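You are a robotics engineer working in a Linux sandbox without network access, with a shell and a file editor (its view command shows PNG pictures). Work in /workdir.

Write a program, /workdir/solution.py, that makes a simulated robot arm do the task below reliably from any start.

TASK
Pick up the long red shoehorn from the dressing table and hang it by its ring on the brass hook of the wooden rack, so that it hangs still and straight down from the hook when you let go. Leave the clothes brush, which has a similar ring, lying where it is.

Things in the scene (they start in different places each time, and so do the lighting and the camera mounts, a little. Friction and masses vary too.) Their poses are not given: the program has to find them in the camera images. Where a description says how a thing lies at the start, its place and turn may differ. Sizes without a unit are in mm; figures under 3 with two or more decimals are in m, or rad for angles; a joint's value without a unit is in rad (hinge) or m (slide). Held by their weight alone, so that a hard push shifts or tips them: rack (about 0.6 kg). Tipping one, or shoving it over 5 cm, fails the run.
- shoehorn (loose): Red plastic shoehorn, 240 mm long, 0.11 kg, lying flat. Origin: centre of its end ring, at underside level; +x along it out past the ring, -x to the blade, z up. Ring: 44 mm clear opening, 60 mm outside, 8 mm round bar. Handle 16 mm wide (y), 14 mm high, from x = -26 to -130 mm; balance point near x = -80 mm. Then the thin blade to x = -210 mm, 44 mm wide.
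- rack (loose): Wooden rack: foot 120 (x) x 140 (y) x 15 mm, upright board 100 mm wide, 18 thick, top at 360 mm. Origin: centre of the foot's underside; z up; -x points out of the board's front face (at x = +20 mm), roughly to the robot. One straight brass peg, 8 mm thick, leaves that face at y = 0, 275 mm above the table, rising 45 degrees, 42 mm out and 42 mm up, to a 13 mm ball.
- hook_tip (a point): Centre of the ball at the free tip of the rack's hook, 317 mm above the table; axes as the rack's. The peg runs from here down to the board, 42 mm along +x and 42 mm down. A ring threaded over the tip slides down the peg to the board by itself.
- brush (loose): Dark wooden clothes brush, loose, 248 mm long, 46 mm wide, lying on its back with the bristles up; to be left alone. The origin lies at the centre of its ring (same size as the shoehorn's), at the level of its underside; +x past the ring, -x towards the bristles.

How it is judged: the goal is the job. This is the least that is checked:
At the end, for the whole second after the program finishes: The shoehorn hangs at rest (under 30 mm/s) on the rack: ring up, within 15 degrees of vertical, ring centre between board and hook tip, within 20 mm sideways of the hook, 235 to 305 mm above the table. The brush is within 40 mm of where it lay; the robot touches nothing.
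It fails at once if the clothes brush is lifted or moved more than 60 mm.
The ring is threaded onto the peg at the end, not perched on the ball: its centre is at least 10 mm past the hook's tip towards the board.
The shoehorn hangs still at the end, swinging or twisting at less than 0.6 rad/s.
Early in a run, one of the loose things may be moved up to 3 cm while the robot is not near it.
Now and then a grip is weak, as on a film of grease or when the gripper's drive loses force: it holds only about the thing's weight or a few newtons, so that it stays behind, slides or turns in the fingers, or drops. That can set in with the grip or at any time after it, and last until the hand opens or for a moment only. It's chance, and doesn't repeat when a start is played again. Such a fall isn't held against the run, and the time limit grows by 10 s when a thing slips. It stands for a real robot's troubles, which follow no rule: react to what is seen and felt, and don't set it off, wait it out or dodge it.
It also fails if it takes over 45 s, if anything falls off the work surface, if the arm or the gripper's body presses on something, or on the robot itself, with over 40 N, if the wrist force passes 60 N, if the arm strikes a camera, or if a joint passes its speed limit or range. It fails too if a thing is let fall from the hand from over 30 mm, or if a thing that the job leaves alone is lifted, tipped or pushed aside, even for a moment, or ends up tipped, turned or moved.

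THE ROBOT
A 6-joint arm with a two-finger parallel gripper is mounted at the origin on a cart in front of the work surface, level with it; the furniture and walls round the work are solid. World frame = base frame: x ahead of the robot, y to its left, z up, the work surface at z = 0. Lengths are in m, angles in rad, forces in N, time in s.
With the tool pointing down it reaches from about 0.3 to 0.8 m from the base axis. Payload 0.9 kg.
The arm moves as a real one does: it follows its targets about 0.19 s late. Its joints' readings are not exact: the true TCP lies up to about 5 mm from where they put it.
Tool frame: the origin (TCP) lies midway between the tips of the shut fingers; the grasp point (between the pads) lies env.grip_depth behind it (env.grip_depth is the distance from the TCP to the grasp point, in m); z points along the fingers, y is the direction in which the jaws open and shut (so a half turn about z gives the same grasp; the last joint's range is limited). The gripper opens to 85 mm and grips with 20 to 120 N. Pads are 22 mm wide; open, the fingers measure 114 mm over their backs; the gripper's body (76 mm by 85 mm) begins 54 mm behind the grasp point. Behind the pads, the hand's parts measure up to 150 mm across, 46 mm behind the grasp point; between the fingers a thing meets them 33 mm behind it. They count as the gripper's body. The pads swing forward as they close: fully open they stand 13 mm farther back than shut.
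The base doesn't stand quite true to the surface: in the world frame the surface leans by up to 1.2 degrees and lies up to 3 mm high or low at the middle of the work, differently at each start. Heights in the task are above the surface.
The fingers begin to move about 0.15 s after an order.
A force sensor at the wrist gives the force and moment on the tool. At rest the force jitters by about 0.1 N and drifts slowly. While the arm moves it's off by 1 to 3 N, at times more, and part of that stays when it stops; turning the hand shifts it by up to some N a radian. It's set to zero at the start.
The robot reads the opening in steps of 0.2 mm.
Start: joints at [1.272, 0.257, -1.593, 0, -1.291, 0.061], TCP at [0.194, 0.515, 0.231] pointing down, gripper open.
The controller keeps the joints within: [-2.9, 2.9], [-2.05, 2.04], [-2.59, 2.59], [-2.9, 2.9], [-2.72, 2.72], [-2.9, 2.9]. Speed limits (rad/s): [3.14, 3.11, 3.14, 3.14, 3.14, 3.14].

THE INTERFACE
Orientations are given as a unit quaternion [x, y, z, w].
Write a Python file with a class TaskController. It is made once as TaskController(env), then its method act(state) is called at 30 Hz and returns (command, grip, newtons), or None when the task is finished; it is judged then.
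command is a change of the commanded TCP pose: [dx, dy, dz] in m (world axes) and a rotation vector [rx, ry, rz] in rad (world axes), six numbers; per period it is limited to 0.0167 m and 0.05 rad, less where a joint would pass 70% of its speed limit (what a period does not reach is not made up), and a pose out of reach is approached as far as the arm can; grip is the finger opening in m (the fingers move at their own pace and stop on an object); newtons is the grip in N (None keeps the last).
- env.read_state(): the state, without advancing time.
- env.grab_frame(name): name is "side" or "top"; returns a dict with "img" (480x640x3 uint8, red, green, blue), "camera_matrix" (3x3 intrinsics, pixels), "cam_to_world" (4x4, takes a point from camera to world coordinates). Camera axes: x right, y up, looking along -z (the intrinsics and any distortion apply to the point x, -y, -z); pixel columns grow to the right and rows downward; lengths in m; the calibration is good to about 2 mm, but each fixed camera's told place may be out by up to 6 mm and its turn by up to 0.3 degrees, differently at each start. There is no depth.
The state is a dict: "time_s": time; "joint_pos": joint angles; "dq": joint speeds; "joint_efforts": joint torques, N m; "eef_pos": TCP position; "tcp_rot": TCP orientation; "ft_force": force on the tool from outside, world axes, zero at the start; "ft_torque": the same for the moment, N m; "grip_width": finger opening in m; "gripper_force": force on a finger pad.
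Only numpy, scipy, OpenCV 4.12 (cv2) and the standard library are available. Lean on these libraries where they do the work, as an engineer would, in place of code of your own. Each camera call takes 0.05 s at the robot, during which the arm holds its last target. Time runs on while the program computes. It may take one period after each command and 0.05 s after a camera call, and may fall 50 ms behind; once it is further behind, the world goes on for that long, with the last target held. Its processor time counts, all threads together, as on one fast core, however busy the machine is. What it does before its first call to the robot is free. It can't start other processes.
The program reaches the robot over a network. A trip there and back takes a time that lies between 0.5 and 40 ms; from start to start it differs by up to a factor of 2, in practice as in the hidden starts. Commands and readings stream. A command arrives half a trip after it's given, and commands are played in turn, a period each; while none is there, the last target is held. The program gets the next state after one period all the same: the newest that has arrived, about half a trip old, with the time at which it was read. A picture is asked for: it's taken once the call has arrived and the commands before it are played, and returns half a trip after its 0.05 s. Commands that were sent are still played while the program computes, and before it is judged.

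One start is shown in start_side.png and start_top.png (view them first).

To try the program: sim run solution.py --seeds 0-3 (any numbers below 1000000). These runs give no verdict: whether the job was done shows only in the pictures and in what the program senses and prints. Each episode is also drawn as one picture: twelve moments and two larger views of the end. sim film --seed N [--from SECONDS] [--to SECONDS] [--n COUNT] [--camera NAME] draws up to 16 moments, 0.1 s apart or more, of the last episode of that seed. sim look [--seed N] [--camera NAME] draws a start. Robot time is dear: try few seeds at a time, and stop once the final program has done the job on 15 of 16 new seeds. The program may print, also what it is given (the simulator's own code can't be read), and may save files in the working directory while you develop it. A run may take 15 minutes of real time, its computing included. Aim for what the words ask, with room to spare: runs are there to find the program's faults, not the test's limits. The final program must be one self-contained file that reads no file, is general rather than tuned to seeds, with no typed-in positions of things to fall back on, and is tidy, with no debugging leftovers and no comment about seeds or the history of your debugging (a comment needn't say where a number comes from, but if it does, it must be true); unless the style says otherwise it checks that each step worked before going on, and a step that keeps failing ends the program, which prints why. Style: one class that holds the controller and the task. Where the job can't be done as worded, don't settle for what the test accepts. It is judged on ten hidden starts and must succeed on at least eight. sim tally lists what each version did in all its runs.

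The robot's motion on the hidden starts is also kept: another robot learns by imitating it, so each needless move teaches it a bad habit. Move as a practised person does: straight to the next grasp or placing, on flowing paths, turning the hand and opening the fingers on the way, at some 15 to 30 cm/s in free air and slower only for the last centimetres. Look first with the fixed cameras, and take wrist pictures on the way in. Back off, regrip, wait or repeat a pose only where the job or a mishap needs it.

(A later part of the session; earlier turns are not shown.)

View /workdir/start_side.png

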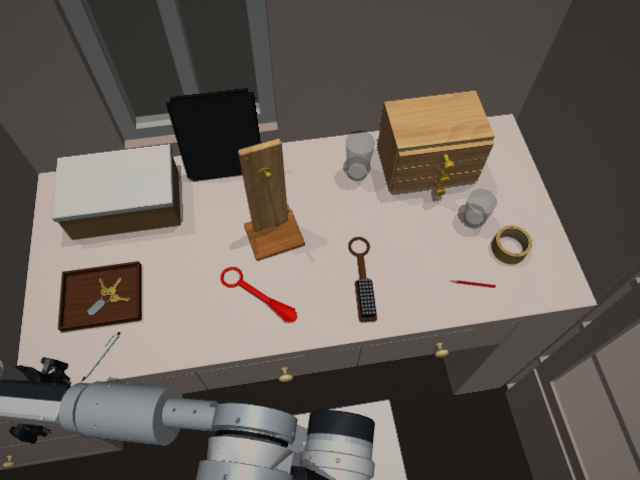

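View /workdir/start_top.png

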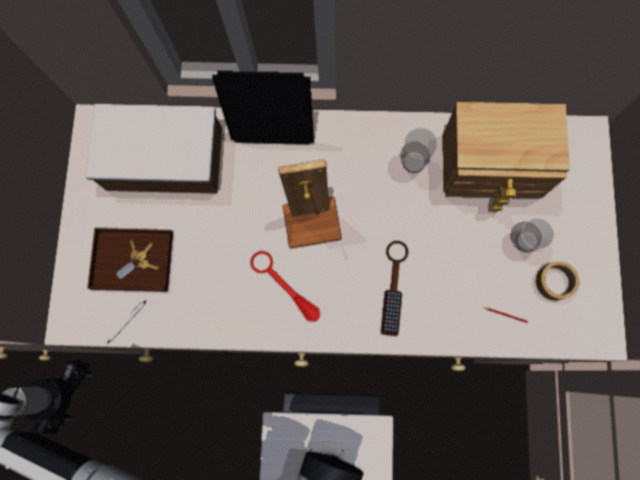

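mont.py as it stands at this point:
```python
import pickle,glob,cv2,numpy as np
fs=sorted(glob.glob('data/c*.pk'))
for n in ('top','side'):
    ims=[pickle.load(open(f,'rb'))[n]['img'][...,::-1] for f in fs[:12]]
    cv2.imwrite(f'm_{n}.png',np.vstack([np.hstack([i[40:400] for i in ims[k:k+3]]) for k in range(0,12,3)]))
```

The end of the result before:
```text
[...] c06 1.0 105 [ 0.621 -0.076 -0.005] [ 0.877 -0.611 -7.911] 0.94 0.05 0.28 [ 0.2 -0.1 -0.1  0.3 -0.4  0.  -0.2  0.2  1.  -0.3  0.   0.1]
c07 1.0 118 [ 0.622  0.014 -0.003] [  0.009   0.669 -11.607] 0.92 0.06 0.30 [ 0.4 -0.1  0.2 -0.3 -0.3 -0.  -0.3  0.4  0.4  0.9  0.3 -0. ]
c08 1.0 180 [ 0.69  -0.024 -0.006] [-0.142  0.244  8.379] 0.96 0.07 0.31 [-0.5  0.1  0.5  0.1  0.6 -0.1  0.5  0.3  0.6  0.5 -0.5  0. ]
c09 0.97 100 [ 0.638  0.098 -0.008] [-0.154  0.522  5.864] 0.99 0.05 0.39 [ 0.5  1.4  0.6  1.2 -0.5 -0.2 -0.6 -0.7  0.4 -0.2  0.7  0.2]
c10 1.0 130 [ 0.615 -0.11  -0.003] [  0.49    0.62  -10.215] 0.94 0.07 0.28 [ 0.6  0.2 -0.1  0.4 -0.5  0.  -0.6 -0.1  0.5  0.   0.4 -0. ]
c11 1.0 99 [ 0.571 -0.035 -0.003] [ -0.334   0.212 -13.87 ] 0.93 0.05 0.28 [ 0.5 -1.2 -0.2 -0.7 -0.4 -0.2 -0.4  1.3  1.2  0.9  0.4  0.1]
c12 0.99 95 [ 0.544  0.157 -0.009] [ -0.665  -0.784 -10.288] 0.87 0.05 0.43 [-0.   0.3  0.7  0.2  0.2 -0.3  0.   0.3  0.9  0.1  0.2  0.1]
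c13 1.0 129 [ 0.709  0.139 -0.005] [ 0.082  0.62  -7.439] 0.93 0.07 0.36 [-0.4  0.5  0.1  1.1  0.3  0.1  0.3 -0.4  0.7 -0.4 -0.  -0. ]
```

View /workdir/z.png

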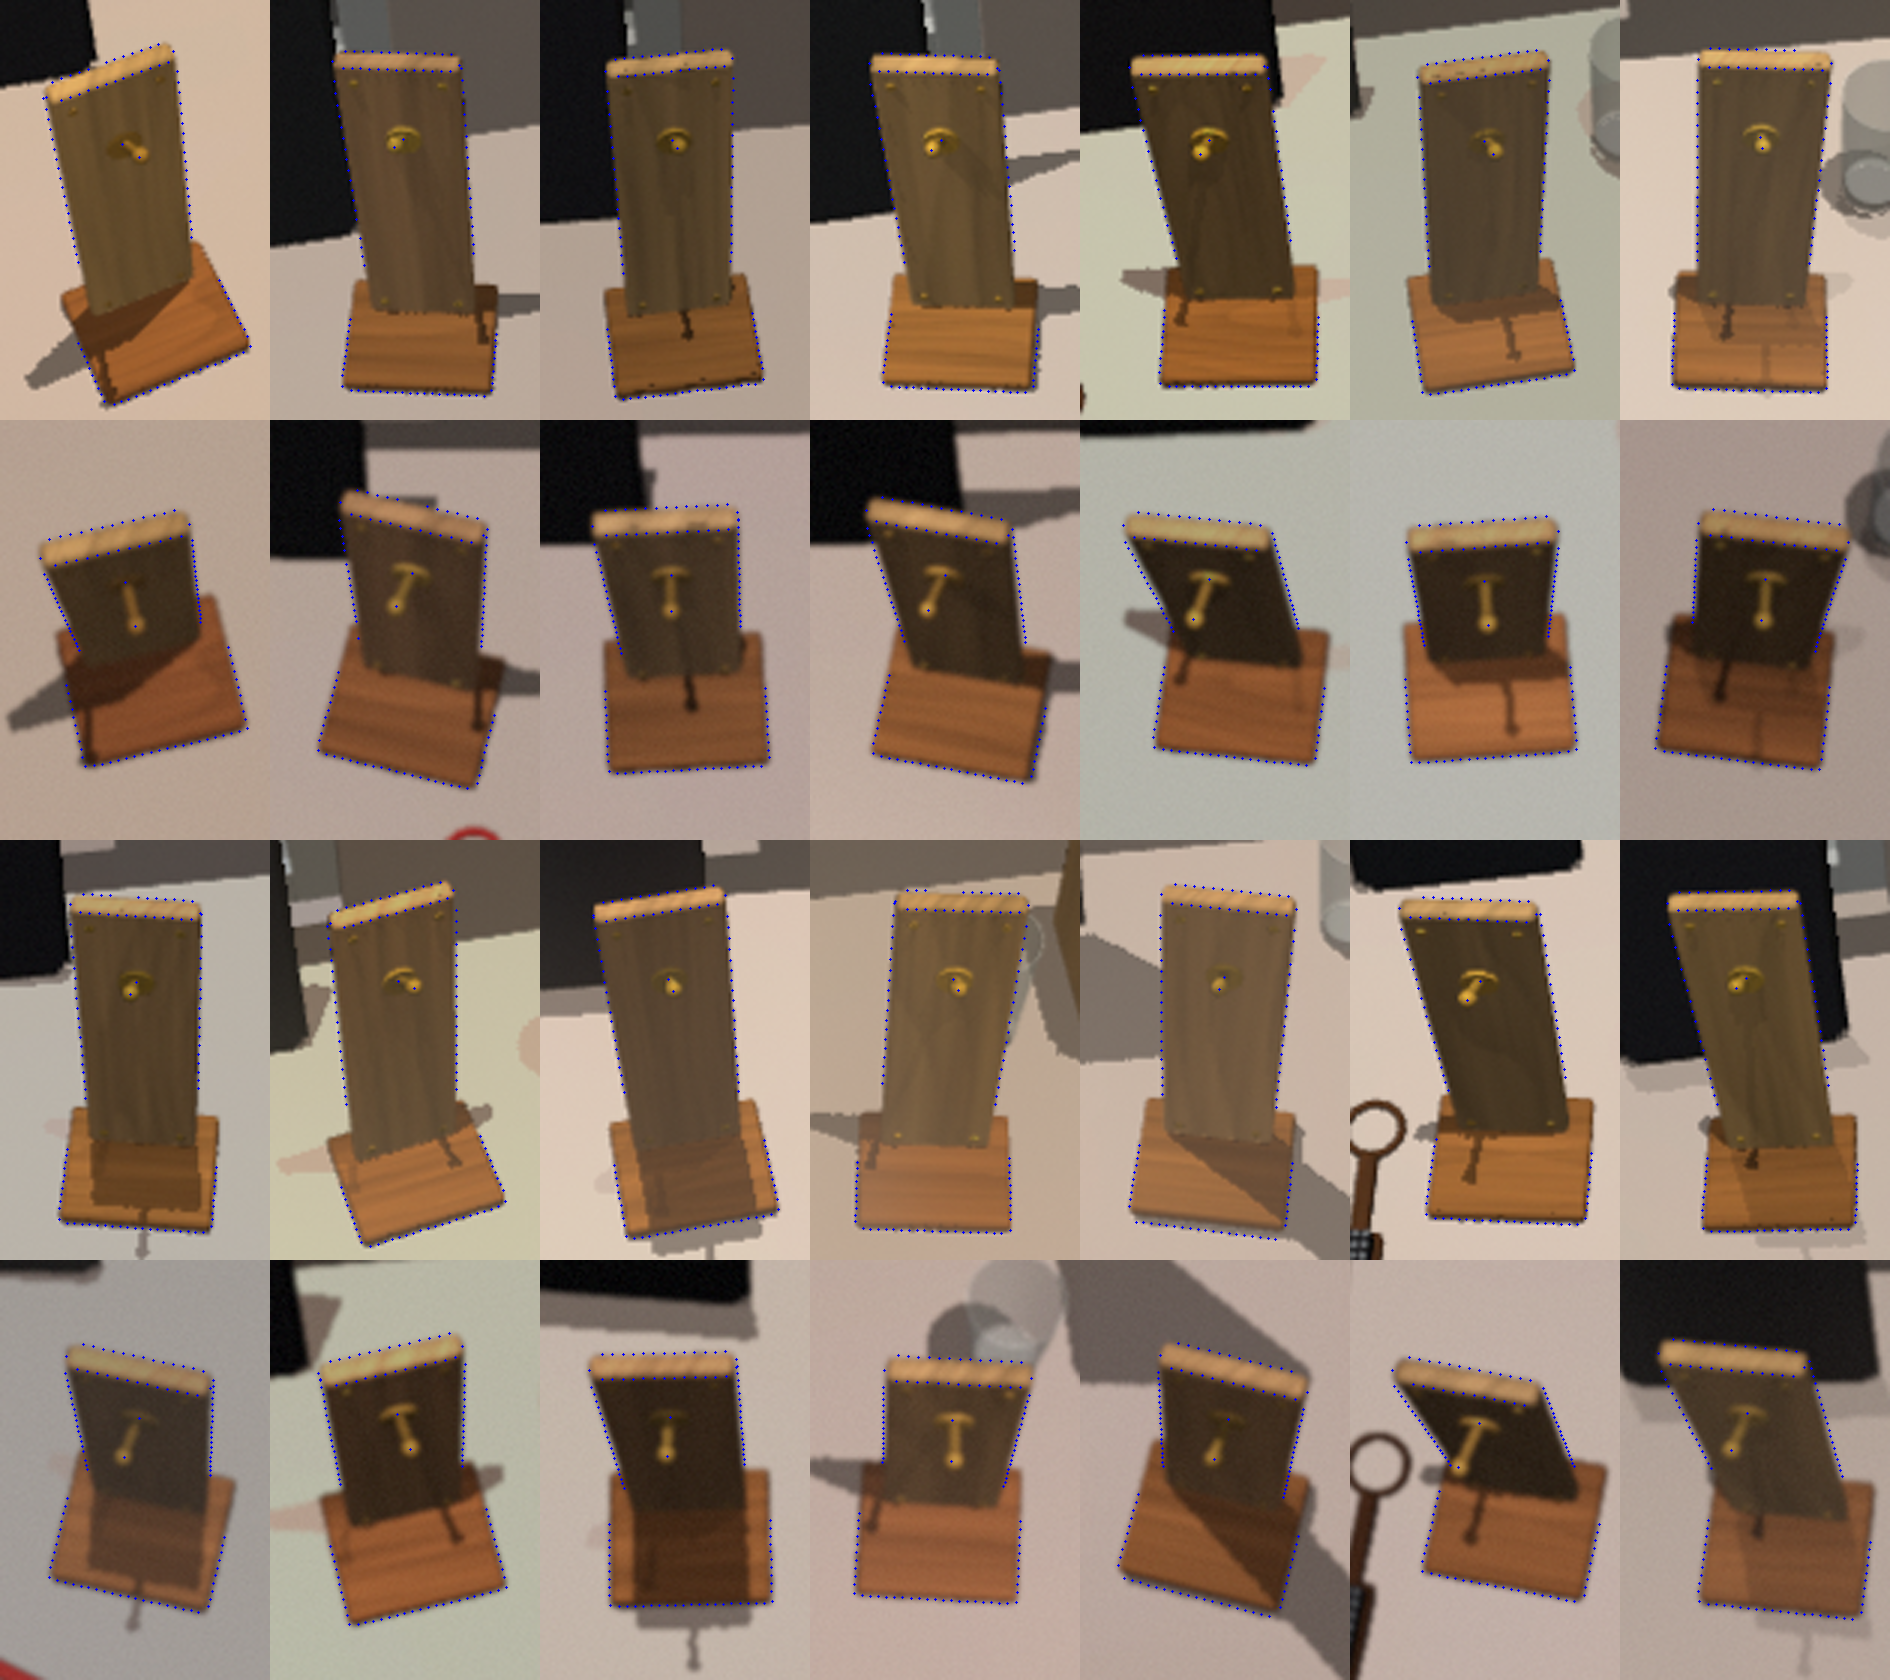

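```bash
cd /workdir; cat > solution.py <<'E'
"""Hang the red shoehorn by its ring on the brass hook of the wooden rack.

The handle is gripped from above at its balance point and carried with the hand turning
level, so that the ring stands upright before the hook. There the ring and the rack are
measured in the same pictures, which cancels the errors of the cameras and of the arm.
Poses are 4x4 matrices in the world frame; units are m, rad, N and s.
"""
import itertools
from collections import deque

import cv2
import numpy as np
from scipy.interpolate import BSpline
from scipy.optimize import approx_fprime, least_squares
from scipy.spatial import cKDTree
from scipy.spatial.transform import Rotation

PERIOD = 1 / 30
CAMERAS = ("side", "top")

# Arm: each joint's offset from the one before and its axis, fitted to the arm's readings.
JOINT_OFFSETS = np.array([[0, 0, 0], [0, 0, 0.27064], [0, 0, 0.40975], [0, 0.0126, 0],
                          [0, -0.0459, 0.46276], [0, 0, 0.30786]])
JOINT_AXES = np.array([[0, 0, 1], [0, 1, 0], [0, -1, 0], [0, 0, 1], [0, -1, 0], [0, 0, 1]])
JOINT_RANGE = np.array([2.8, 2.0, 2.57, 2.8, 2.6, 2.87])
# Spheres (x, y, z, radius) that cover the hand, in the tool frame.
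HAND_SPHERES = np.array([[0, 0.03, -0.015, 0.016], [0, -0.03, -0.015, 0.016],
                         [0, 0.04, -0.065, 0.035], [0, -0.04, -0.065, 0.035],
                         [0, 0, -0.11, 0.05], [0, 0, -0.17, 0.05], [0, 0, -0.23, 0.055]])

# Rack, in its own frame.
RACK_FOOT = np.array([[-0.060, -0.070, 0.0], [0.060, 0.070, 0.015]])
RACK_BOARD = np.array([[0.020, -0.050, 0.015], [0.038, 0.050, 0.360]])
RACK_HOOK = np.array([[-0.029, -0.007, 0.270], [0.020, 0.007, 0.324]])
EDGE_RADIUS = 0.003
PEG_ROOT = np.array([0.020, 0.0, 0.275])
PEG_LENGTH = 0.042          # both out from the board and up

# Shoehorn, in a frame at the middle of its ring: x out past the ring, z up when it lies flat.
RING_RADIUS = 0.026
BAR_RADIUS = 0.004
BALANCE_X = -0.080
HORN_SPHERES = np.array([[0, 0, 0, 0.012], [0.026, 0, 0, 0.005], [0, 0.026, 0, 0.005],
                         [0, -0.026, 0, 0.005], [-0.04, 0, 0, 0.01], [-0.12, 0, 0, 0.01],
                         [-0.16, 0, 0, 0.018], [-0.195, 0, 0, 0.022]])
SEAT_DROP = RING_RADIUS - 2 * BAR_RADIUS * np.sqrt(2)   # ring centre below the peg's axis
UPRIGHT = np.array([0, -np.pi / 2, 0])                  # ring up, underside to the board

GRASP_OPENING = 0.054
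PAD_ADVANCE = 0.004         # of the pads, closing from GRASP_OPENING onto the handle
TIP_CLEARANCE = 0.0015
GRIP_FORCE = 60
CLUTTER_HEIGHT = 0.14
RACK_MARGIN = 0.04


class TaskController:
    class Mishap(Exception):
        """A step did not work; the message says how."""

    def __init__(self, env):
        cv2.setNumThreads(1)
        self.env = env
        self.line, self.tangent, self.half_width, self.on_horn, self.off_horn = self.horn_model()
        self.shifts = {name: np.eye(4) for name in CAMERAS}
        self.rack = None
        self.horn = None
        self.held = None
        self.opening = 0.085
        self.state = None
        self.target = None
        self.forces = deque(maxlen=8)
        self.steps = self.task()

    def act(self, state):
        self.state = state
        self.forces.append(np.array(state["ft_force"]))
        if self.target is None:
            self.target = self.hand()
        goal = next(self.steps, None)
        if goal is None:
            return None
        move = goal[:3, 3] - self.target[:3, 3]
        turn = self.rotvec(goal[:3, :3] @ self.target[:3, :3].T)
        move *= 0.016 / max(np.linalg.norm(move), 0.016)
        turn *= 0.049 / max(np.linalg.norm(turn), 0.049)
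        self.target = self.pose(self.target[:3, 3] + move, turn) @ self.turn_of(self.target)
        return np.r_[move, turn], self.opening, GRIP_FORCE

    # ---------------------------------------------------------------- the task

    def task(self):
        views = self.look()
        self.find_rack(views)
        self.find_horn(views)
        yield from self.pick()
        yield from self.carry()
        yield from self.thread()
        yield from self.release()

    def grasp_joints(self, height):
        """Joints for the hand pointing down, `height` above the table at the balance point."""
        point = self.apply(self.horn, np.array([BALANCE_X, 0, -BAR_RADIUS])) + [0, 0, height]
        heading = np.arctan2(self.horn[1, 0], self.horn[0, 0])
        bearing = np.arctan2(point[1], point[0])
        roll = (bearing + 0.07 - heading + np.pi) % (2 * np.pi) - np.pi
        goal = self.pose(point, [0, 0, heading]) @ self.pose(rotvec=[np.pi, 0, 0])
        return self.solve_joints(goal, [bearing + 0.07, 0.4, -1.7, 0, -1.0, roll])

    def pick(self):
        path = self.plan([self.state["joint_pos"]], [self.grasp_joints(h) for h in (0.07, 0.012)])
        path = self.pace(path, end_speed=0.08)
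        self.opening = GRASP_OPENING
        for q in path:
            yield self.tool_pose(q)
        rest = np.mean(self.forces, axis=0)
        down = self.target.copy()
        for _ in range(60):
            if self.forces[-1][2] - rest[2] > 3:
                break
            down[2, 3] -= 0.02 * PERIOD
            yield down
        else:
            raise self.Mishap("no table under the shoehorn")
        down[2, 3] = self.hand()[2, 3] + PAD_ADVANCE + TIP_CLEARANCE
        yield down
        self.opening = 0.0
        yield from self.hold(0.6)
        self.held = self.pose([-BALANCE_X, 0, TIP_CLEARANCE - BAR_RADIUS], [np.pi, 0, 0])

    def hang_joints(self, out, drop, seed):
        """Joints that hold the ring upright, `out` from the board, `drop` below the peg's axis."""
        ring = self.rack @ self.pose(PEG_ROOT + [-out, 0, out - drop], UPRIGHT)
        return self.solve_joints(ring, seed, self.held)

    def carry(self):
        q = np.array(self.state["joint_pos"])
        lift = self.solve_joints(self.pose([0, 0, 0.07]) @ self.target, q)
        plans = []
        for side in (-1, 1):
            seed = [side * 0.5, 0.3, -2.4, -side, 1.2, 0]
            end = self.hang_joints(0.066, 0.018, seed)
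            plans.append(self.plan([self.solve_joints(self.target, q), lift], [end], with_cost=True))
        path = min(plans, key=lambda p: p[0])[1]
        self.planned = self.pace(path)
        for q in self.planned:
            yield self.tool_pose(q)
        yield from self.hold(0.25)

    def measure_grip(self):
        views = self.look()
        hand = self.hand()
        self.find_rack(views)
        self.horn = self.fit_horn(views, hand @ self.held, [0.01, 0.01, 0.01, 0.01, 0.02, 0.01])
        self.held = np.linalg.inv(hand) @ self.horn
        print(self.state["time_s"], "held", self.held[:3, 3], self.rotvec(self.held[:3, :3]),
              "ring", self.apply(np.linalg.inv(self.rack), self.horn[:3, 3]) - PEG_ROOT)

    def follow_peg(self, stations, speed):
        path = [np.array(self.state["joint_pos"])]
        for out, drop in stations:
            path.append(self.hang_joints(out, drop, path[-1]))
        offset = self.target @ np.linalg.inv(self.tool_pose(path[0]))
        for q in self.pace(self.spline(len(path), 60) @ path, speed):
            yield offset @ self.tool_pose(q)

    def thread(self):
        self.measure_grip()
        yield from self.follow_peg([(0.058, 0.014), (0.046, 0.005), (0.034, 0.0), (0.023, 0.0), (0.014, 0.002)], 0.07)
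        yield from self.hold(0.25)
        self.measure_grip()
        yield from self.follow_peg([(0.010, 0.004), (0.007, SEAT_DROP - 0.006)], 0.04)
        rest = np.mean(self.forces, axis=0)
        down = self.target.copy()
        for _ in range(36):
            if self.forces[-1][2] - rest[2] > 1.2:
                break
            down[2, 3] -= 0.01 * PERIOD
            yield down
        down[2, 3] += 0.002
        yield down

    def release(self):
        for self.opening in np.linspace(0.016, 0.026, 15):
            yield self.target
        self.opening = 0.07
        yield from self.hold(0.3)
        yield from self.follow_peg([(0.03, 0.035), (0.06, 0.065)], 0.15)
        yield from self.hold(0.3)

    # ---------------------------------------------------------------- geometry

    @staticmethod
    def pose(pos=(0, 0, 0), rotvec=(0, 0, 0)):
        T = np.eye(4)
        T[:3, :3] = cv2.Rodrigues(np.array(rotvec, float))[0]
        T[:3, 3] = pos
        return T

    @staticmethod
    def turn_of(T):
        turn = np.eye(4)
        turn[:3, :3] = T[:3, :3]
        return turn

    @staticmethod
    def rotvec(matrix):
        return Rotation.from_matrix(matrix).as_rotvec()

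    @staticmethod
    def apply(T, points):
        """Points (n x 3, or one) moved by a pose or by each of a stack of poses."""
        moved = points @ np.swapaxes(T[..., :3, :3], -1, -2)
        return moved + (T[..., None, :3, 3] if T.ndim > 2 else T[:3, 3])

    # ---------------------------------------------------------------- the arm

    def hand(self):
        return self.pose(self.state["eef_pos"], Rotation.from_quat(self.state["tcp_rot"]).as_rotvec())

    def hold(self, seconds):
        for _ in range(round(seconds / PERIOD)):
            yield self.target

    @staticmethod
    def link_poses(q):
        """The six links' poses for joints q (... x 6); the last is the tool's."""
        angles = np.asarray(q, float) + [0, 0, 0, 0, 0, np.pi]
        links = np.zeros(angles.shape + (4, 4))
        turns = Rotation.from_rotvec((angles[..., None] * JOINT_AXES).reshape(-1, 3))
        links[..., :3, :3] = turns.as_matrix().reshape(angles.shape + (3, 3))
        links[..., :3, 3] = JOINT_OFFSETS
        links[..., 3, 3] = 1
        return list(itertools.accumulate(np.moveaxis(links, -3, 0), np.matmul))

    def tool_pose(self, q):
        return self.link_poses(q)[-1]

    @staticmethod
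    def minimise(misfit, start, limits, **options):
        """Bounded least squares for a misfit that takes a stack of points at once."""
        def jacobian(x):
            values = misfit(np.vstack([x, x + 1e-6 * np.eye(len(x))]))
            return (values[1:] - values[0]).T / 1e-6
        return least_squares(lambda x: misfit(x[None])[0], np.clip(start, 1e-3 - limits, limits - 1e-3),
                             jacobian, bounds=(-limits, limits), **options)

    def solve_joints(self, goal, seed, carried=np.eye(4)):
        """Joints that bring the tool, or what it carries, to `goal`.

        Where a joint's range forbids that, the turn about the vertical gives way.
        """
        def misfit(q, softness):
            T = self.tool_pose(q) @ carried
            turn = T[:, :3, :3] @ goal[:3, :3].T
            yaw = np.arctan2(turn[:, 1, 0] - turn[:, 0, 1], turn[:, 0, 0] + turn[:, 1, 1])
            return np.c_[T[:, :3, 3] - goal[:3, 3], 0.3 * (turn[:, :, 2] - [0, 0, 1]), softness * yaw]
        fit = self.minimise(lambda q: misfit(q, 0.015), seed, JOINT_RANGE, max_nfev=60,
                            xtol=1e-5, ftol=1e-4, gtol=1e-10)
        if np.abs(fit.fun[:6]).max() > 0.004:
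            raise self.Mishap("a pose is out of reach")
        return fit.x

    def body_spheres(self, q):
        """Centres and radii of spheres that cover the forearm, the hand and what it holds."""
        links = self.link_poses(q)
        parts = [(links[3], np.array([[0, 0, 0.26, 0.06], [0, 0, 0.36, 0.06], [0, -0.01, 0.46, 0.09]])),
                 (links[5], HAND_SPHERES)]
        if self.held is not None:
            parts.append((links[5] @ self.held, HORN_SPHERES))
        centres = np.concatenate([self.apply(T, s[:, :3]) for T, s in parts], axis=-2)
        return centres, np.concatenate([s[:, 3] for _, s in parts])

    def clearances(self, q):
        """Each body sphere's centre in the rack's frame, its gap to the rack, and to the table."""
        centres, radii = self.body_spheres(q)
        p = self.apply(np.linalg.inv(self.rack), centres)
        gap = np.inf
        for box in (RACK_BOARD, RACK_HOOK):
            d = np.abs(p - box.mean(0)) - (box[1] - box[0]) / 2
            gap = np.minimum(gap, np.linalg.norm(np.maximum(d, 0), axis=-1) + np.minimum(d.max(-1), 0))
        return p, gap - radii, p[..., 2] - radii

    @staticmethod
    def spline(count, samples):
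        """Matrix that takes `count` control points to samples along their B-spline."""
        degree = min(3, count - 1)
        knots = np.r_[[0] * degree, np.linspace(0, 1, count - degree + 1), [1] * degree]
        return BSpline(knots, np.eye(count), degree)(np.linspace(0, 1, samples))

    def plan(self, head, tail, with_cost=False):
        """A short, smooth joint path that keeps off the rack and above the things on the table.

        `head` and `tail` are its first and last control points; those between are optimised.
        """
        head, tail, free = np.array(head), np.array(tail), 4
        basis = self.spline(len(head) + free + len(tail), 36)
        ends = self.clearances(np.array([head[0], tail[-1]]))

        def controls(x):
            tiled = [np.broadcast_to(c, (len(x),) + c.shape) for c in (head, tail)]
            return np.concatenate([tiled[0], x.reshape(len(x), free, 6), tiled[1]], axis=1)

        def misfit(x):
            points = controls(x)
            p, gap, height = self.clearances(basis @ points)
            # The margins taper off towards the ends of the path, which may lie inside them.
            need_gap, need_height = RACK_MARGIN, CLUTTER_HEIGHT
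            for end_p, end_gap, end_height in zip(*ends):
                away = np.linalg.norm((p - end_p)[..., :2], axis=-1)
                need_gap = np.minimum(need_gap, end_gap + 0.25 * away)
                need_height = np.minimum(need_height, end_height + 1.0 * away)
            tool = self.tool_pose(points)[..., :3, 3]
            terms = [np.diff(points, axis=1) * [0.5, 0.5, 0.5, 0.25, 0.25, 0.2],
                     np.diff(points, 2, axis=1) * 0.25, 2 * np.diff(tool, axis=1),
                     20 * np.maximum(need_gap - gap, 0), 5 * np.maximum(need_height - height, 0)]
            return np.hstack([t.reshape(len(x), -1) for t in terms])

        share = np.linspace(0, 1, free + 2)[1:-1, None]
        start = head[-1] + share * (tail[0] - head[-1]) + np.sin(np.pi * share) * [0, -0.35, -0.15, 0, 0, 0]
        fit = self.minimise(misfit, start.ravel(), np.tile(JOINT_RANGE, free), max_nfev=16, ftol=5e-3)
        path = self.spline(basis.shape[1], 150) @ controls(fit.x[None])[0]
        return (fit.cost, path) if with_cost else path

    def pace(self, path, speed=0.28, end_speed=0.0):
        """The path resampled to one point per period, within speed limits and easing in and out."""
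        tool = self.tool_pose(path)
        turns = Rotation.from_matrix(tool[:, :3, :3])
        needs = [np.linalg.norm(np.diff(tool[:, :3, 3], axis=0), axis=1) / speed,
                 (turns[1:] * turns[:-1].inv()).magnitude() / min(1.35, 8 * speed),
                 np.abs(np.diff(path, axis=0)).max(1) / min(1.7, 12 * speed)]
        full = np.r_[0, np.cumsum(np.linalg.norm(needs, 6, axis=0) + 1e-6)]
        # `full` is the time at full pace; the pace ramps up and down over about half a second.
        ramp = min(0.55, 1.5 * np.sqrt(full[-1]) / 2)
        times = np.arange(0, full[-1] + ramp + PERIOD, PERIOD / 4)
        span = times[-1]
        rise, fall = (np.sin(np.pi / 2 * np.clip(t / ramp, 0, 1)) ** 2 for t in (times, span - times))
        progress = np.cumsum(rise * (end_speed + (1 - end_speed) * fall))
        progress = (progress / progress[-1] * full[-1])[::-4][::-1]
        return np.column_stack([np.interp(progress, full, joint) for joint in path.T])

    # ---------------------------------------------------------------- the cameras

    def look(self, names=CAMERAS):
        views = [dict(self.env.grab_frame(name), name=name) for name in names]
        self.state = self.env.read_state()
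        return views

    def project(self, view, points, shift=None):
        T = view["cam_to_world"] @ (self.shifts[view["name"]] if shift is None else shift)
        p = (points - T[:3, 3]) @ T[:3, :3] * [1, -1, -1]
        K = view["camera_matrix"]
        return p[..., :2] / p[..., 2:] * K.diagonal()[:2] + K[:2, 2]

    def normals(self, view, T, points, tangents, shift=None):
        """Pixels of points on a body's lines, and the lines' unit normals in the picture."""
        uv = self.project(view, self.apply(T, points), shift)
        t = self.project(view, self.apply(T, points + 0.001 * tangents), shift) - uv
        return uv, t[:, ::-1] * [1, -1] / np.linalg.norm(t, axis=1, keepdims=True)

    @staticmethod
    def sample(image, uv):
        """The image at an n x m array of pixels."""
        return cv2.remap(image, uv.astype(np.float32), None, cv2.INTER_LINEAR,
                         borderMode=cv2.BORDER_REPLICATE)

    @staticmethod
    def robust_step(misfit, x):
        """Improve x, whose prior is a unit Gaussian, on a misfit in units of its noise."""
        r, J = misfit(x), approx_fprime(x, misfit, 1e-4)
        step = np.zeros_like(x)
        for _ in range(4):
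            weighted = J.T / (1 + ((r + J @ step) / 1.5) ** 2)
            step = -np.linalg.solve(weighted @ J + np.eye(len(x)), weighted @ r + x)
        return x + step

    # ---------------------------------------------------------------- seeing the rack

    def find_rack(self, views):
        guess = self.search_rack(views) if self.rack is None else self.rack
        self.rack, self.shifts, share = self.fit_rack(views, guess)
        print("rack", self.rack[:3, 3], self.rotvec(self.rack[:3, :3]), share)

    def search_rack(self, views):
        """The pose at which the rack's outline best parts wood from its surroundings."""
        pairs = []
        for s in (-1, 1):
            pairs += [([0.022, s * 0.040, z], [0.029, s * 0.064, z]) for z in np.linspace(0.16, 0.34, 5)]
            pairs += [([x, s * 0.059, 0.015], [x, s * 0.083, 0.008]) for x in (-0.045, -0.02, 0.005)]
        for y in np.linspace(-0.05, 0.05, 5):
            pairs += [([-0.048, y, 0.015], [-0.074, y, 0]), ([0.028, 0.7 * y, 0.36], [0.05, 0.7 * y, 0.36])]
        probes = np.reshape(pairs, (-1, 3))
        spine = np.array([[-0.03, 0, 0.015], [0.02, 0, 0.1], [0.02, 0, 0.2], [0.025, 0, 0.34]])
        grid = np.mgrid[0.3:0.95:0.007, -0.5:0.5:0.007, 0:1].reshape(3, -1).T
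        woods = []
        for view in views:
            red, _, blue = cv2.split(cv2.GaussianBlur(view["img"], (0, 0), 1.2).astype(np.float32))
            woods.append((red - blue) / (red + blue + 15))
        least = np.min([self.sample(wood, self.project(view, grid[:, None] + spine)).min(1)
                        for view, wood in zip(views, woods)], axis=0)
        grid = grid[np.argsort(-least)[:600]]
        yaws = np.radians(np.arange(-48, 49, 6))
        scores = np.zeros((len(yaws), len(grid)))
        for score, yaw in zip(scores, yaws):
            points = grid[:, None] + self.apply(self.pose(rotvec=[0, 0, yaw]), probes)
            for view, wood in zip(views, woods):
                seen = self.sample(wood, self.project(view, points))
                score += np.clip((seen[:, ::2] - seen[:, 1::2]) / 0.15, -1, 1).mean(1)
        i, j = np.unravel_index(scores.argmax(), scores.shape)
        return self.pose(grid[j], [0, 0, yaws[i]])

    def rack_outline(self, view, rack):
        """Points on the rack's rounded edges that show clearly in a view, and their directions."""
        eye = self.apply(np.linalg.inv(rack), view["cam_to_world"][:3, 3])
        points, tangents = [], []
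        for box, axis, i, j in itertools.product((RACK_BOARD, RACK_FOOT), range(3), (0, 1), (0, 1)):
            along, a, b = np.roll(np.eye(3), -axis, axis=0)
            a, b = a * (2 * i - 1), b * (2 * j - 1)
            half = (box[1] - box[0]) / 2
            middle = box.mean(0) + (a + b) * (half - EDGE_RADIUS)
            faces_seen = sum((eye - middle) @ face > 0 for face in (a, b))
            if faces_seen == 1:
                out = np.cross(along, eye - middle)
                out *= np.sign(out @ (a + b))
            elif faces_seen == 2 and box is RACK_BOARD and axis != 2:
                out = a + b
            else:
                continue
            steps = np.arange(0.007 - half[axis], half[axis] - 0.006, 0.014 if axis == 2 else 0.007)
            edge = middle + EDGE_RADIUS * out / np.linalg.norm(out) + steps[:, None] * along
            edge = edge[edge[:, 2] > 0.09] if box is RACK_BOARD else edge[edge[:, 0] < 0.015]
            points += list(edge)
            tangents += [along] * len(edge)
        return np.array(points), np.array(tangents)

    def fit_rack(self, views, guess):
        """Fit the rack's pose and the errors of the camera mounts to the edges in the pictures.

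        Also returns the share of the outline that was found in the better view.
        """
        level = self.pose([*guess[:2, 3], 0], [0, 0, np.arctan2(guess[1, 0], guess[0, 0])])
        sigma = np.array([[[0.1, 0.1, 0.003], [0.01, 0.01, 0.5]]] + [[[0.003] * 3, [0.0025] * 3]] * len(views))

        def unpack(x):
            rack, *shifts = [self.pose(*d) for d in x.reshape(sigma.shape) * sigma]
            return level @ rack, shifts

        def misfit(x):
            rack, shifts = unpack(x)
            return [((self.project(view, self.apply(rack, p), shift) - uv) * n).sum(1) / 0.6
                    for view, shift, (p, n, uv) in zip(views, shifts, matches)]

        outlines = [self.rack_outline(view, guess) for view in views]
        images = [cv2.GaussianBlur(view["img"].astype(np.float32), (0, 0), 0.7) for view in views]
        x = np.zeros(sigma.size)
        rack, shifts = guess, [self.shifts[view["name"]] for view in views]
        for reach in (5, 3, 2):
            matches = []
            steps = np.arange(-reach - 0.5, reach + 0.6, 0.25)
            for view, image, shift, (points, tangents) in zip(views, images, shifts, outlines):
                uv, normal = self.normals(view, rack, points, tangents, shift)
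                profile = self.sample(image, uv[:, None] + steps[:, None] * normal[:, None])
                slope = np.linalg.norm(profile[:, 4:] - profile[:, :-4], axis=2)
                k = slope.argmax(1)
                ok = (slope.max(1) > 8) & (k > 0) & (k < slope.shape[1] - 1)
                matches.append((points[ok], normal[ok], (uv + steps[k + 2, None] * normal)[ok]))
            x = self.robust_step(lambda x: np.concatenate(misfit(x)), x)
            rack, shifts = unpack(x)
        shares = [np.sum(np.abs(r) < 1.5) / len(points) for r, (points, _) in zip(misfit(x), outlines)]
        return rack, {view["name"]: shift for view, shift in zip(views, shifts)}, shares

    # ---------------------------------------------------------------- seeing the shoehorn

    @staticmethod
    def horn_model():
        """The centre line with its tangents and half widths; points on and beside the shoehorn."""
        angle = np.linspace(0, 2 * np.pi, 48, endpoint=False)
        circle = np.c_[np.cos(angle), np.sin(angle), 0 * angle]
        x = np.arange(-0.032, -0.206, -0.004)
        shaft = np.c_[x, 0 * x, np.interp(x, [-0.15, -0.12], [0, 0.003])]
        width = np.interp(x, [-0.195, -0.125], [0.021, 0.008])
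        line = np.vstack([RING_RADIUS * circle, shaft])
        tangent = np.vstack([np.cross([0, 0, 1], circle), np.tile([1, 0, 0], (len(x), 1))])
        half_width = np.r_[np.full(len(angle), BAR_RADIUS), width]
        side = np.outer(width, [0, 1, 0])
        on = np.vstack([line[::2], (shaft + 0.5 * side)[-16::3], (shaft - 0.5 * side)[-16::3]])
        beside = side + [0, 0.009, 0]
        off = np.vstack([0.01 * circle[::8], (shaft + beside)[2::4], (shaft - beside)[2::4]])
        return line, tangent, half_width, on, off

    @staticmethod
    def redness(view):
        """From 0 to 1: how clearly each pixel is pure red, as against wood or a pink table."""
        if "red" not in view:
            red, green, blue = cv2.split(view["img"].astype(np.float32))
            purity = (red - green - 1.5 * np.maximum(green - blue, 0)) / (red + 20)
            view["red"] = np.clip((purity - 0.2) / 0.25, 0, 1)
        return view["red"]

    def match_horn(self, views, poses):
        """For each pose in a stack, how well the shoehorn there fits the red in each view."""
        on, off = self.apply(poses, self.on_horn), self.apply(poses, self.off_horn)
        scores = []
        for view in views:
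            red = cv2.GaussianBlur(self.redness(view), (0, 0), 1.0)
            scores.append(self.sample(red, self.project(view, on)).mean(1)
                          - 0.5 * self.sample(red, self.project(view, off)).mean(1))
        return np.array(scores)

    def fit_horn(self, views, guess, sigma):
        """Fit the shoehorn's centre line to the red pixels; `sigma` is how far it may give."""
        sigma = np.reshape(sigma, (2, 3))
        pixels = [np.argwhere(self.redness(view) > 0.5)[:, ::-1] for view in views]

        def unpack(x):
            return guess @ self.pose(*(x.reshape(2, 3) * sigma))

        def misfit(x):
            line = self.apply(unpack(x), self.line)
            return np.concatenate([((self.project(view, line)[k] - uv) * n).sum(1)
                                   for view, (k, n, uv) in zip(views, matches)])

        x = np.zeros(6)
        for slack in (5, 4, 3, 2, 1.5, 1.5):
            matches = []
            for view, red in zip(views, pixels):
                uv, normal = self.normals(view, unpack(x), self.line, self.tangent)
                depth = np.linalg.norm(guess[:3, 3] - view["cam_to_world"][:3, 3])
                spread = self.half_width * view["camera_matrix"][0, 0] / depth
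                distance, k = cKDTree(uv).query(red)
                near = distance < spread[k] + slack
                k = k[near]
                matches.append((k, normal[k] / spread[k, None], red[near]))
            x = self.robust_step(misfit, x)
        return unpack(x)

    def find_horn(self, views):
        """Find the shoehorn lying on the table."""
        poses = []
        for view in views:
            mask = (self.redness(view) > 0.5).astype(np.uint8)
            thick = cv2.morphologyEx(mask, cv2.MORPH_OPEN, np.ones((4, 4), np.uint8))
            count, labels, stats, _ = cv2.connectedComponentsWithStats(thick)
            if count < 2:
                continue
            rows, cols = np.nonzero(labels == 1 + stats[1:, cv2.CC_STAT_AREA].argmax())
            T = view["cam_to_world"] @ self.shifts[view["name"]]
            rays = np.c_[cols, rows, np.ones(len(rows))] @ np.linalg.inv(view["camera_matrix"]).T
            rays = rays * [1, -1, -1] @ T[:3, :3].T
            points = T[:3, 3] + rays * (self.rack[2, 3] + BAR_RADIUS - T[2, 3]) / rays[:, 2:]
            centre = points.mean(0)
            axis = np.linalg.svd(points - centre, full_matrices=False)[2][0]
            for turn in np.add.outer([0, np.pi], np.radians([-8, -4, 0, 4, 8])).ravel():
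                frame = self.pose(centre, [0, 0, np.arctan2(axis[1], axis[0]) + turn])
                poses += [frame @ self.pose([x, 0, 0]) for x in np.arange(0.02, 0.2, 0.005)]
        if not poses:
            raise self.Mishap("the shoehorn is not to be seen")
        best = poses[self.match_horn(views, np.array(poses)).sum(0).argmax()]
        self.horn = self.fit_horn(views, best, [0.02, 0.02, 0.003, 0.005, 0.005, 0.2])
        print("horn", self.horn[:3, 3], self.rotvec(self.horn[:3, :3]), self.match_horn(views, self.horn[None]).ravel())
E
cat > t2.py <<'E'
import solution as S, pickle,glob,time,numpy as np,cv2,builtins
np.set_printoptions(precision=3,suppress=True,linewidth=170)
S.print=lambda *a:None
D=[pickle.load(open(f,'rb')) for f in sorted(glob.glob('data/c*.pk'))]
for er in (0.001,0.002,0.003,0.004,0.005):
    S.EDGE_RADIUS=er;o=[]
    for d in D:
        c=S.TaskController(None);views=[dict(d[n],name=n) for n in S.CAMERAS]
        r,sh,share=c.fit_rack(views,c.search_rack(views));o.append([r[2,3]*1e3,*np.degrees(c.rotvec(r[:3,:3])[:2]),*share])
    print(er,np.mean(o,0),np.std(o,0))
S.EDGE_RADIUS=.003
for d in D:
    c=S.TaskController(None);views=[dict(d[n],name=n) for n in S.CAMERAS];c.state=d['st']
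    t0=time.time();c.find_rack(views);t1=time.time();c.find_horn(views);t2=time.time()
    g=[c.grasp_joints(h) for h in (.07,.012)];t3=time.time()
    p=c.pace(c.plan([d['st']['joint_pos']],g));t4=time.time()
    print(c.rack[:3,3],c.horn[:3,3],c.match_horn(views,c.horn[None]).ravel(),g[1],len(p)/30,c.clearances(p)[1].min().round(3),np.diff([t0,t1,t2,t3,t4]))
    c.held=c.pose([.08,0,-.0025],[np.pi,0,0])
    for side in(-1,1):
        t0=time.time();e=c.hang_joints(.066,.018,[side*.5,.3,-2.4,-side,1.2,0]);t1=time.time()
        cost,p=c.plan(g[::-1],[e],True);p=c.pace(p)
        print('    ',e,round(cost,2),round(len(p)/30,1),c.clearances(p)[1].min().round(3),np.diff([t0,t1,time.time()]))
print(c.tool_pose(d['st']['joint_pos'])-c.hand())
E
export OMP_NUM_THREADS=1 OPENBLAS_NUM_THREADS=1; python3 t2.py
```

```text
0.001 [-5.064  0.17   0.273  0.97   0.93 ] [1.918 0.461 0.631 0.03  0.053]
0.002 [-3.768  0.162  0.277  0.968  0.954] [1.688 0.459 0.622 0.032 0.037]
0.003 [-2.362  0.168  0.314  0.956  0.962] [1.957 0.451 0.642 0.051 0.035]
0.004 [-1.337  0.167  0.307  0.947  0.968] [1.718 0.455 0.624 0.081 0.032]
0.005 [0.014 0.181 0.312 0.949 0.968] [1.8   0.458 0.623 0.078 0.029]
[ 0.559  0.054 -0.003] [ 0.538 -0.325  0.001] [0.881 0.886] [-0.612  0.625 -1.611 -0.    -0.905 -1.277] 4.2 0.037 [0.219 0.512 0.012 0.105]
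     [ 0.449  0.135 -2.57   0.601  1.185 -0.238] 0.36 2.9 0.004 [0.011 0.194]
     [-0.373  0.23  -2.57  -0.957  1.35   0.281] 0.29 3.1 0.005 [0.01  0.165]
[ 0.718  0.023 -0.004] [ 0.58  -0.029  0.003] [0.888 0.88 ] [-0.127  0.611 -1.63   0.    -0.901 -1.803] 3.5 0.044 [0.383 0.133 0.008 0.057]
     [ 0.336  0.415 -2.153  0.67   1.096 -0.335] 0.16 2.7 0.005 [0.013 0.145]
     [ 0.336  0.415 -2.153  0.67   1.096 -0.335] 0.16 2.7 0.005 [0.015 0.153]
[ 0.706  0.022 -0.002] [ 0.419 -0.33  -0.002] [0.893 0.889] [-0.478  0.402 -1.976  0.    -0.764  0.989] 3.7666666666666666 0.162 [0.196 0.145 0.014 0.068]
     [ 0.119  0.375 -2.313  0.089  1.138 -0.038] 0.2 2.7 0.005 [0.013 0.09 ]
     [ 0.119  0.375 -2.313  0.089  1.138 -0.038] 0.2 2.7 0.005 [0.008 0.083]
[ 0.707  0.068 -0.002] [ 0.372 -0.21   0.003] [0.896 0.867] [-0.302  0.379 -1.991  0.    -0.771  2.353] 3.933333333333333 0.163 [0.211 0.137 0.015 0.059]
     [ 0.423  0.411 -2.161  0.718  1.123 -0.35 ] 0.22 3.1 0.005 [0.014 0.134]
     [ 0.423  0.411 -2.161  0.718  1.123 -0.35 ] 0.22 3.1 0.005 [0.018 0.133]
[ 0.615  0.127 -0.004] [ 0.476 -0.301  0.001] [0.873 0.856] [-0.54   0.697 -1.491 -0.    -0.953 -2.87 ] 4.233333333333333 0.046 [0.19  0.13  0.011 0.075]
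     [ 0.632  0.306 -2.327  0.847  1.212 -0.357] 0.42 3.3 0.005 [0.014 0.23 ]
     [ 0.632  0.306 -2.327  0.847  1.212 -0.357] 0.42 3.3 0.005 [0.021 0.256]
[ 0.591 -0.029 -0.003] [0.377 0.254 0.004] [0.863 0.874] [ 0.638  0.488 -1.824 -0.001 -0.829 -2.87 ] 2.7666666666666666 0.241 [0.221 0.153 0.011 0.051]
     [ 0.11   0.17  -2.57   0.199  1.162 -0.08 ] 0.27 3.5 0.003 [0.014 0.181]
     [-0.293  0.219 -2.57  -0.573  1.258  0.185] 0.33 3.4 0.0 [0.014 0.154]
[ 0.618 -0.075 -0.001] [ 0.599 -0.247  0.003] [0.875 0.889] [-0.424  0.595 -1.656 -0.    -0.89  -0.753] 3.9 0.039 [0.812 0.135 0.007 0.059]
     [ 0.01   0.237 -2.51   0.162  1.187 -0.045] 0.24 2.6 0.005 [0.011 0.181]
     [ 0.01   0.237 -2.51   0.162  1.187 -0.045] 0.24 2.6 0.005 [0.011 0.209]
[0.619 0.015 0.001] [0.512 0.173 0.009] [0.886 0.857] [ 0.275  0.394 -1.953  0.    -0.794 -0.862] 2.6666666666666665 0.079 [0.195 0.12  0.011 0.094]
     [ 0.378  0.234 -2.415  0.644  1.15  -0.29 ] 0.12 2.3 0.005 [0.01  0.184]
     [ 0.378  0.234 -2.415  0.644  1.15  -0.29 ] 0.12 2.3 0.005 [0.016 0.183]
[ 0.687 -0.024 -0.003] [0.545 0.243 0.003] [0.863 0.847] [ 0.575  0.496 -1.816  0.    -0.83   0.834] 2.2666666666666666 0.276 [0.208 0.122 0.008 0.061]
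     [-0.12   0.346 -2.357 -0.29   1.141  0.119] 0.21 2.6 0.005 [0.017 0.137]
     [-0.12   0.346 -2.357 -0.29   1.141  0.119] 0.21 2.6 0.005 [0.01 0.14]
[ 0.637  0.098 -0.005] [0.439 0.161 0.004] [0.863 0.857] [ 0.495  0.491 -1.819  0.    -0.831  2.706] 3.3333333333333335 0.108 [0.204 0.113 0.009 0.058]
     [ 0.323  0.266 -2.434  0.246  1.127 -0.107] 0.18 3.1 0.005 [0.01  0.172]
     [ 0.323  0.266 -2.434  0.246  1.127 -0.107] 0.18 3.1 0.005 [0.014 0.175]
[ 0.612 -0.11  -0.   ] [ 0.472 -0.268  0.007] [0.857 0.863] [-0.41   0.354 -2.018  0.    -0.769  0.309] 3.6 0.078 [0.206 0.133 0.011 0.076]
     [-0.059  0.211 -2.502  0.134  1.131 -0.049] 0.15 2.3 0.005 [0.017 0.199]
     [-0.059  0.211 -2.502  0.134  1.131 -0.049] 0.15 2.3 0.005 [0.015 0.173]
[ 0.569 -0.035 -0.002] [0.446 0.246 0.005] [0.833 0.888] [ 0.474  0.561 -1.706 -0.    -0.875 -2.491] 2.6333333333333333 0.166 [0.208 0.128 0.01  0.05 ]
     [ 0.315  0.158 -2.554  0.597  1.201 -0.24 ] 0.24 3.3 0.005 [0.007 0.142]
     [-0.458  0.237 -2.57  -0.876  1.344  0.25 ] 3.76 4.6 -0.01 [0.009 0.204]
[ 0.541  0.157 -0.005] [ 0.545 -0.306  0.008] [0.867 0.862] [-0.33   0.646 -1.558  0.    -0.937  1.627] 4.033333333333333 0.04 [0.221 0.13  0.012 0.135]
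     [ 0.879  0.288 -2.377  1.096  1.352 -0.429] 8.06 5.3 -0.043 [0.012 0.153]
     [-0.108  0.275 -2.57  -0.904  1.397  0.222] 0.41 3.3 0.0 [0.009 0.112]
[0.704 0.139 0.002] [ 0.445 -0.132 -0.011] [0.896 0.871] [-0.097  0.478 -1.884  0.    -0.779  2.388] 3.8 0.132 [0.216 0.132 0.011 0.077]
     [ 0.519  0.405 -2.124  0.748  1.075 -0.403] 0.2 3.1 0.005 [0.011 0.134]
     [ 0.519  0.405 -2.124  0.748  1.075 -0.403] 0.2 3.1 0.005 [0.015 0.135]
[[ 0. -0.  0.  0.]
 [-0. -0. -0. -0.]
 [-0.  0.  0.  0.]
 [ 0.  0.  0.  0.]]
```

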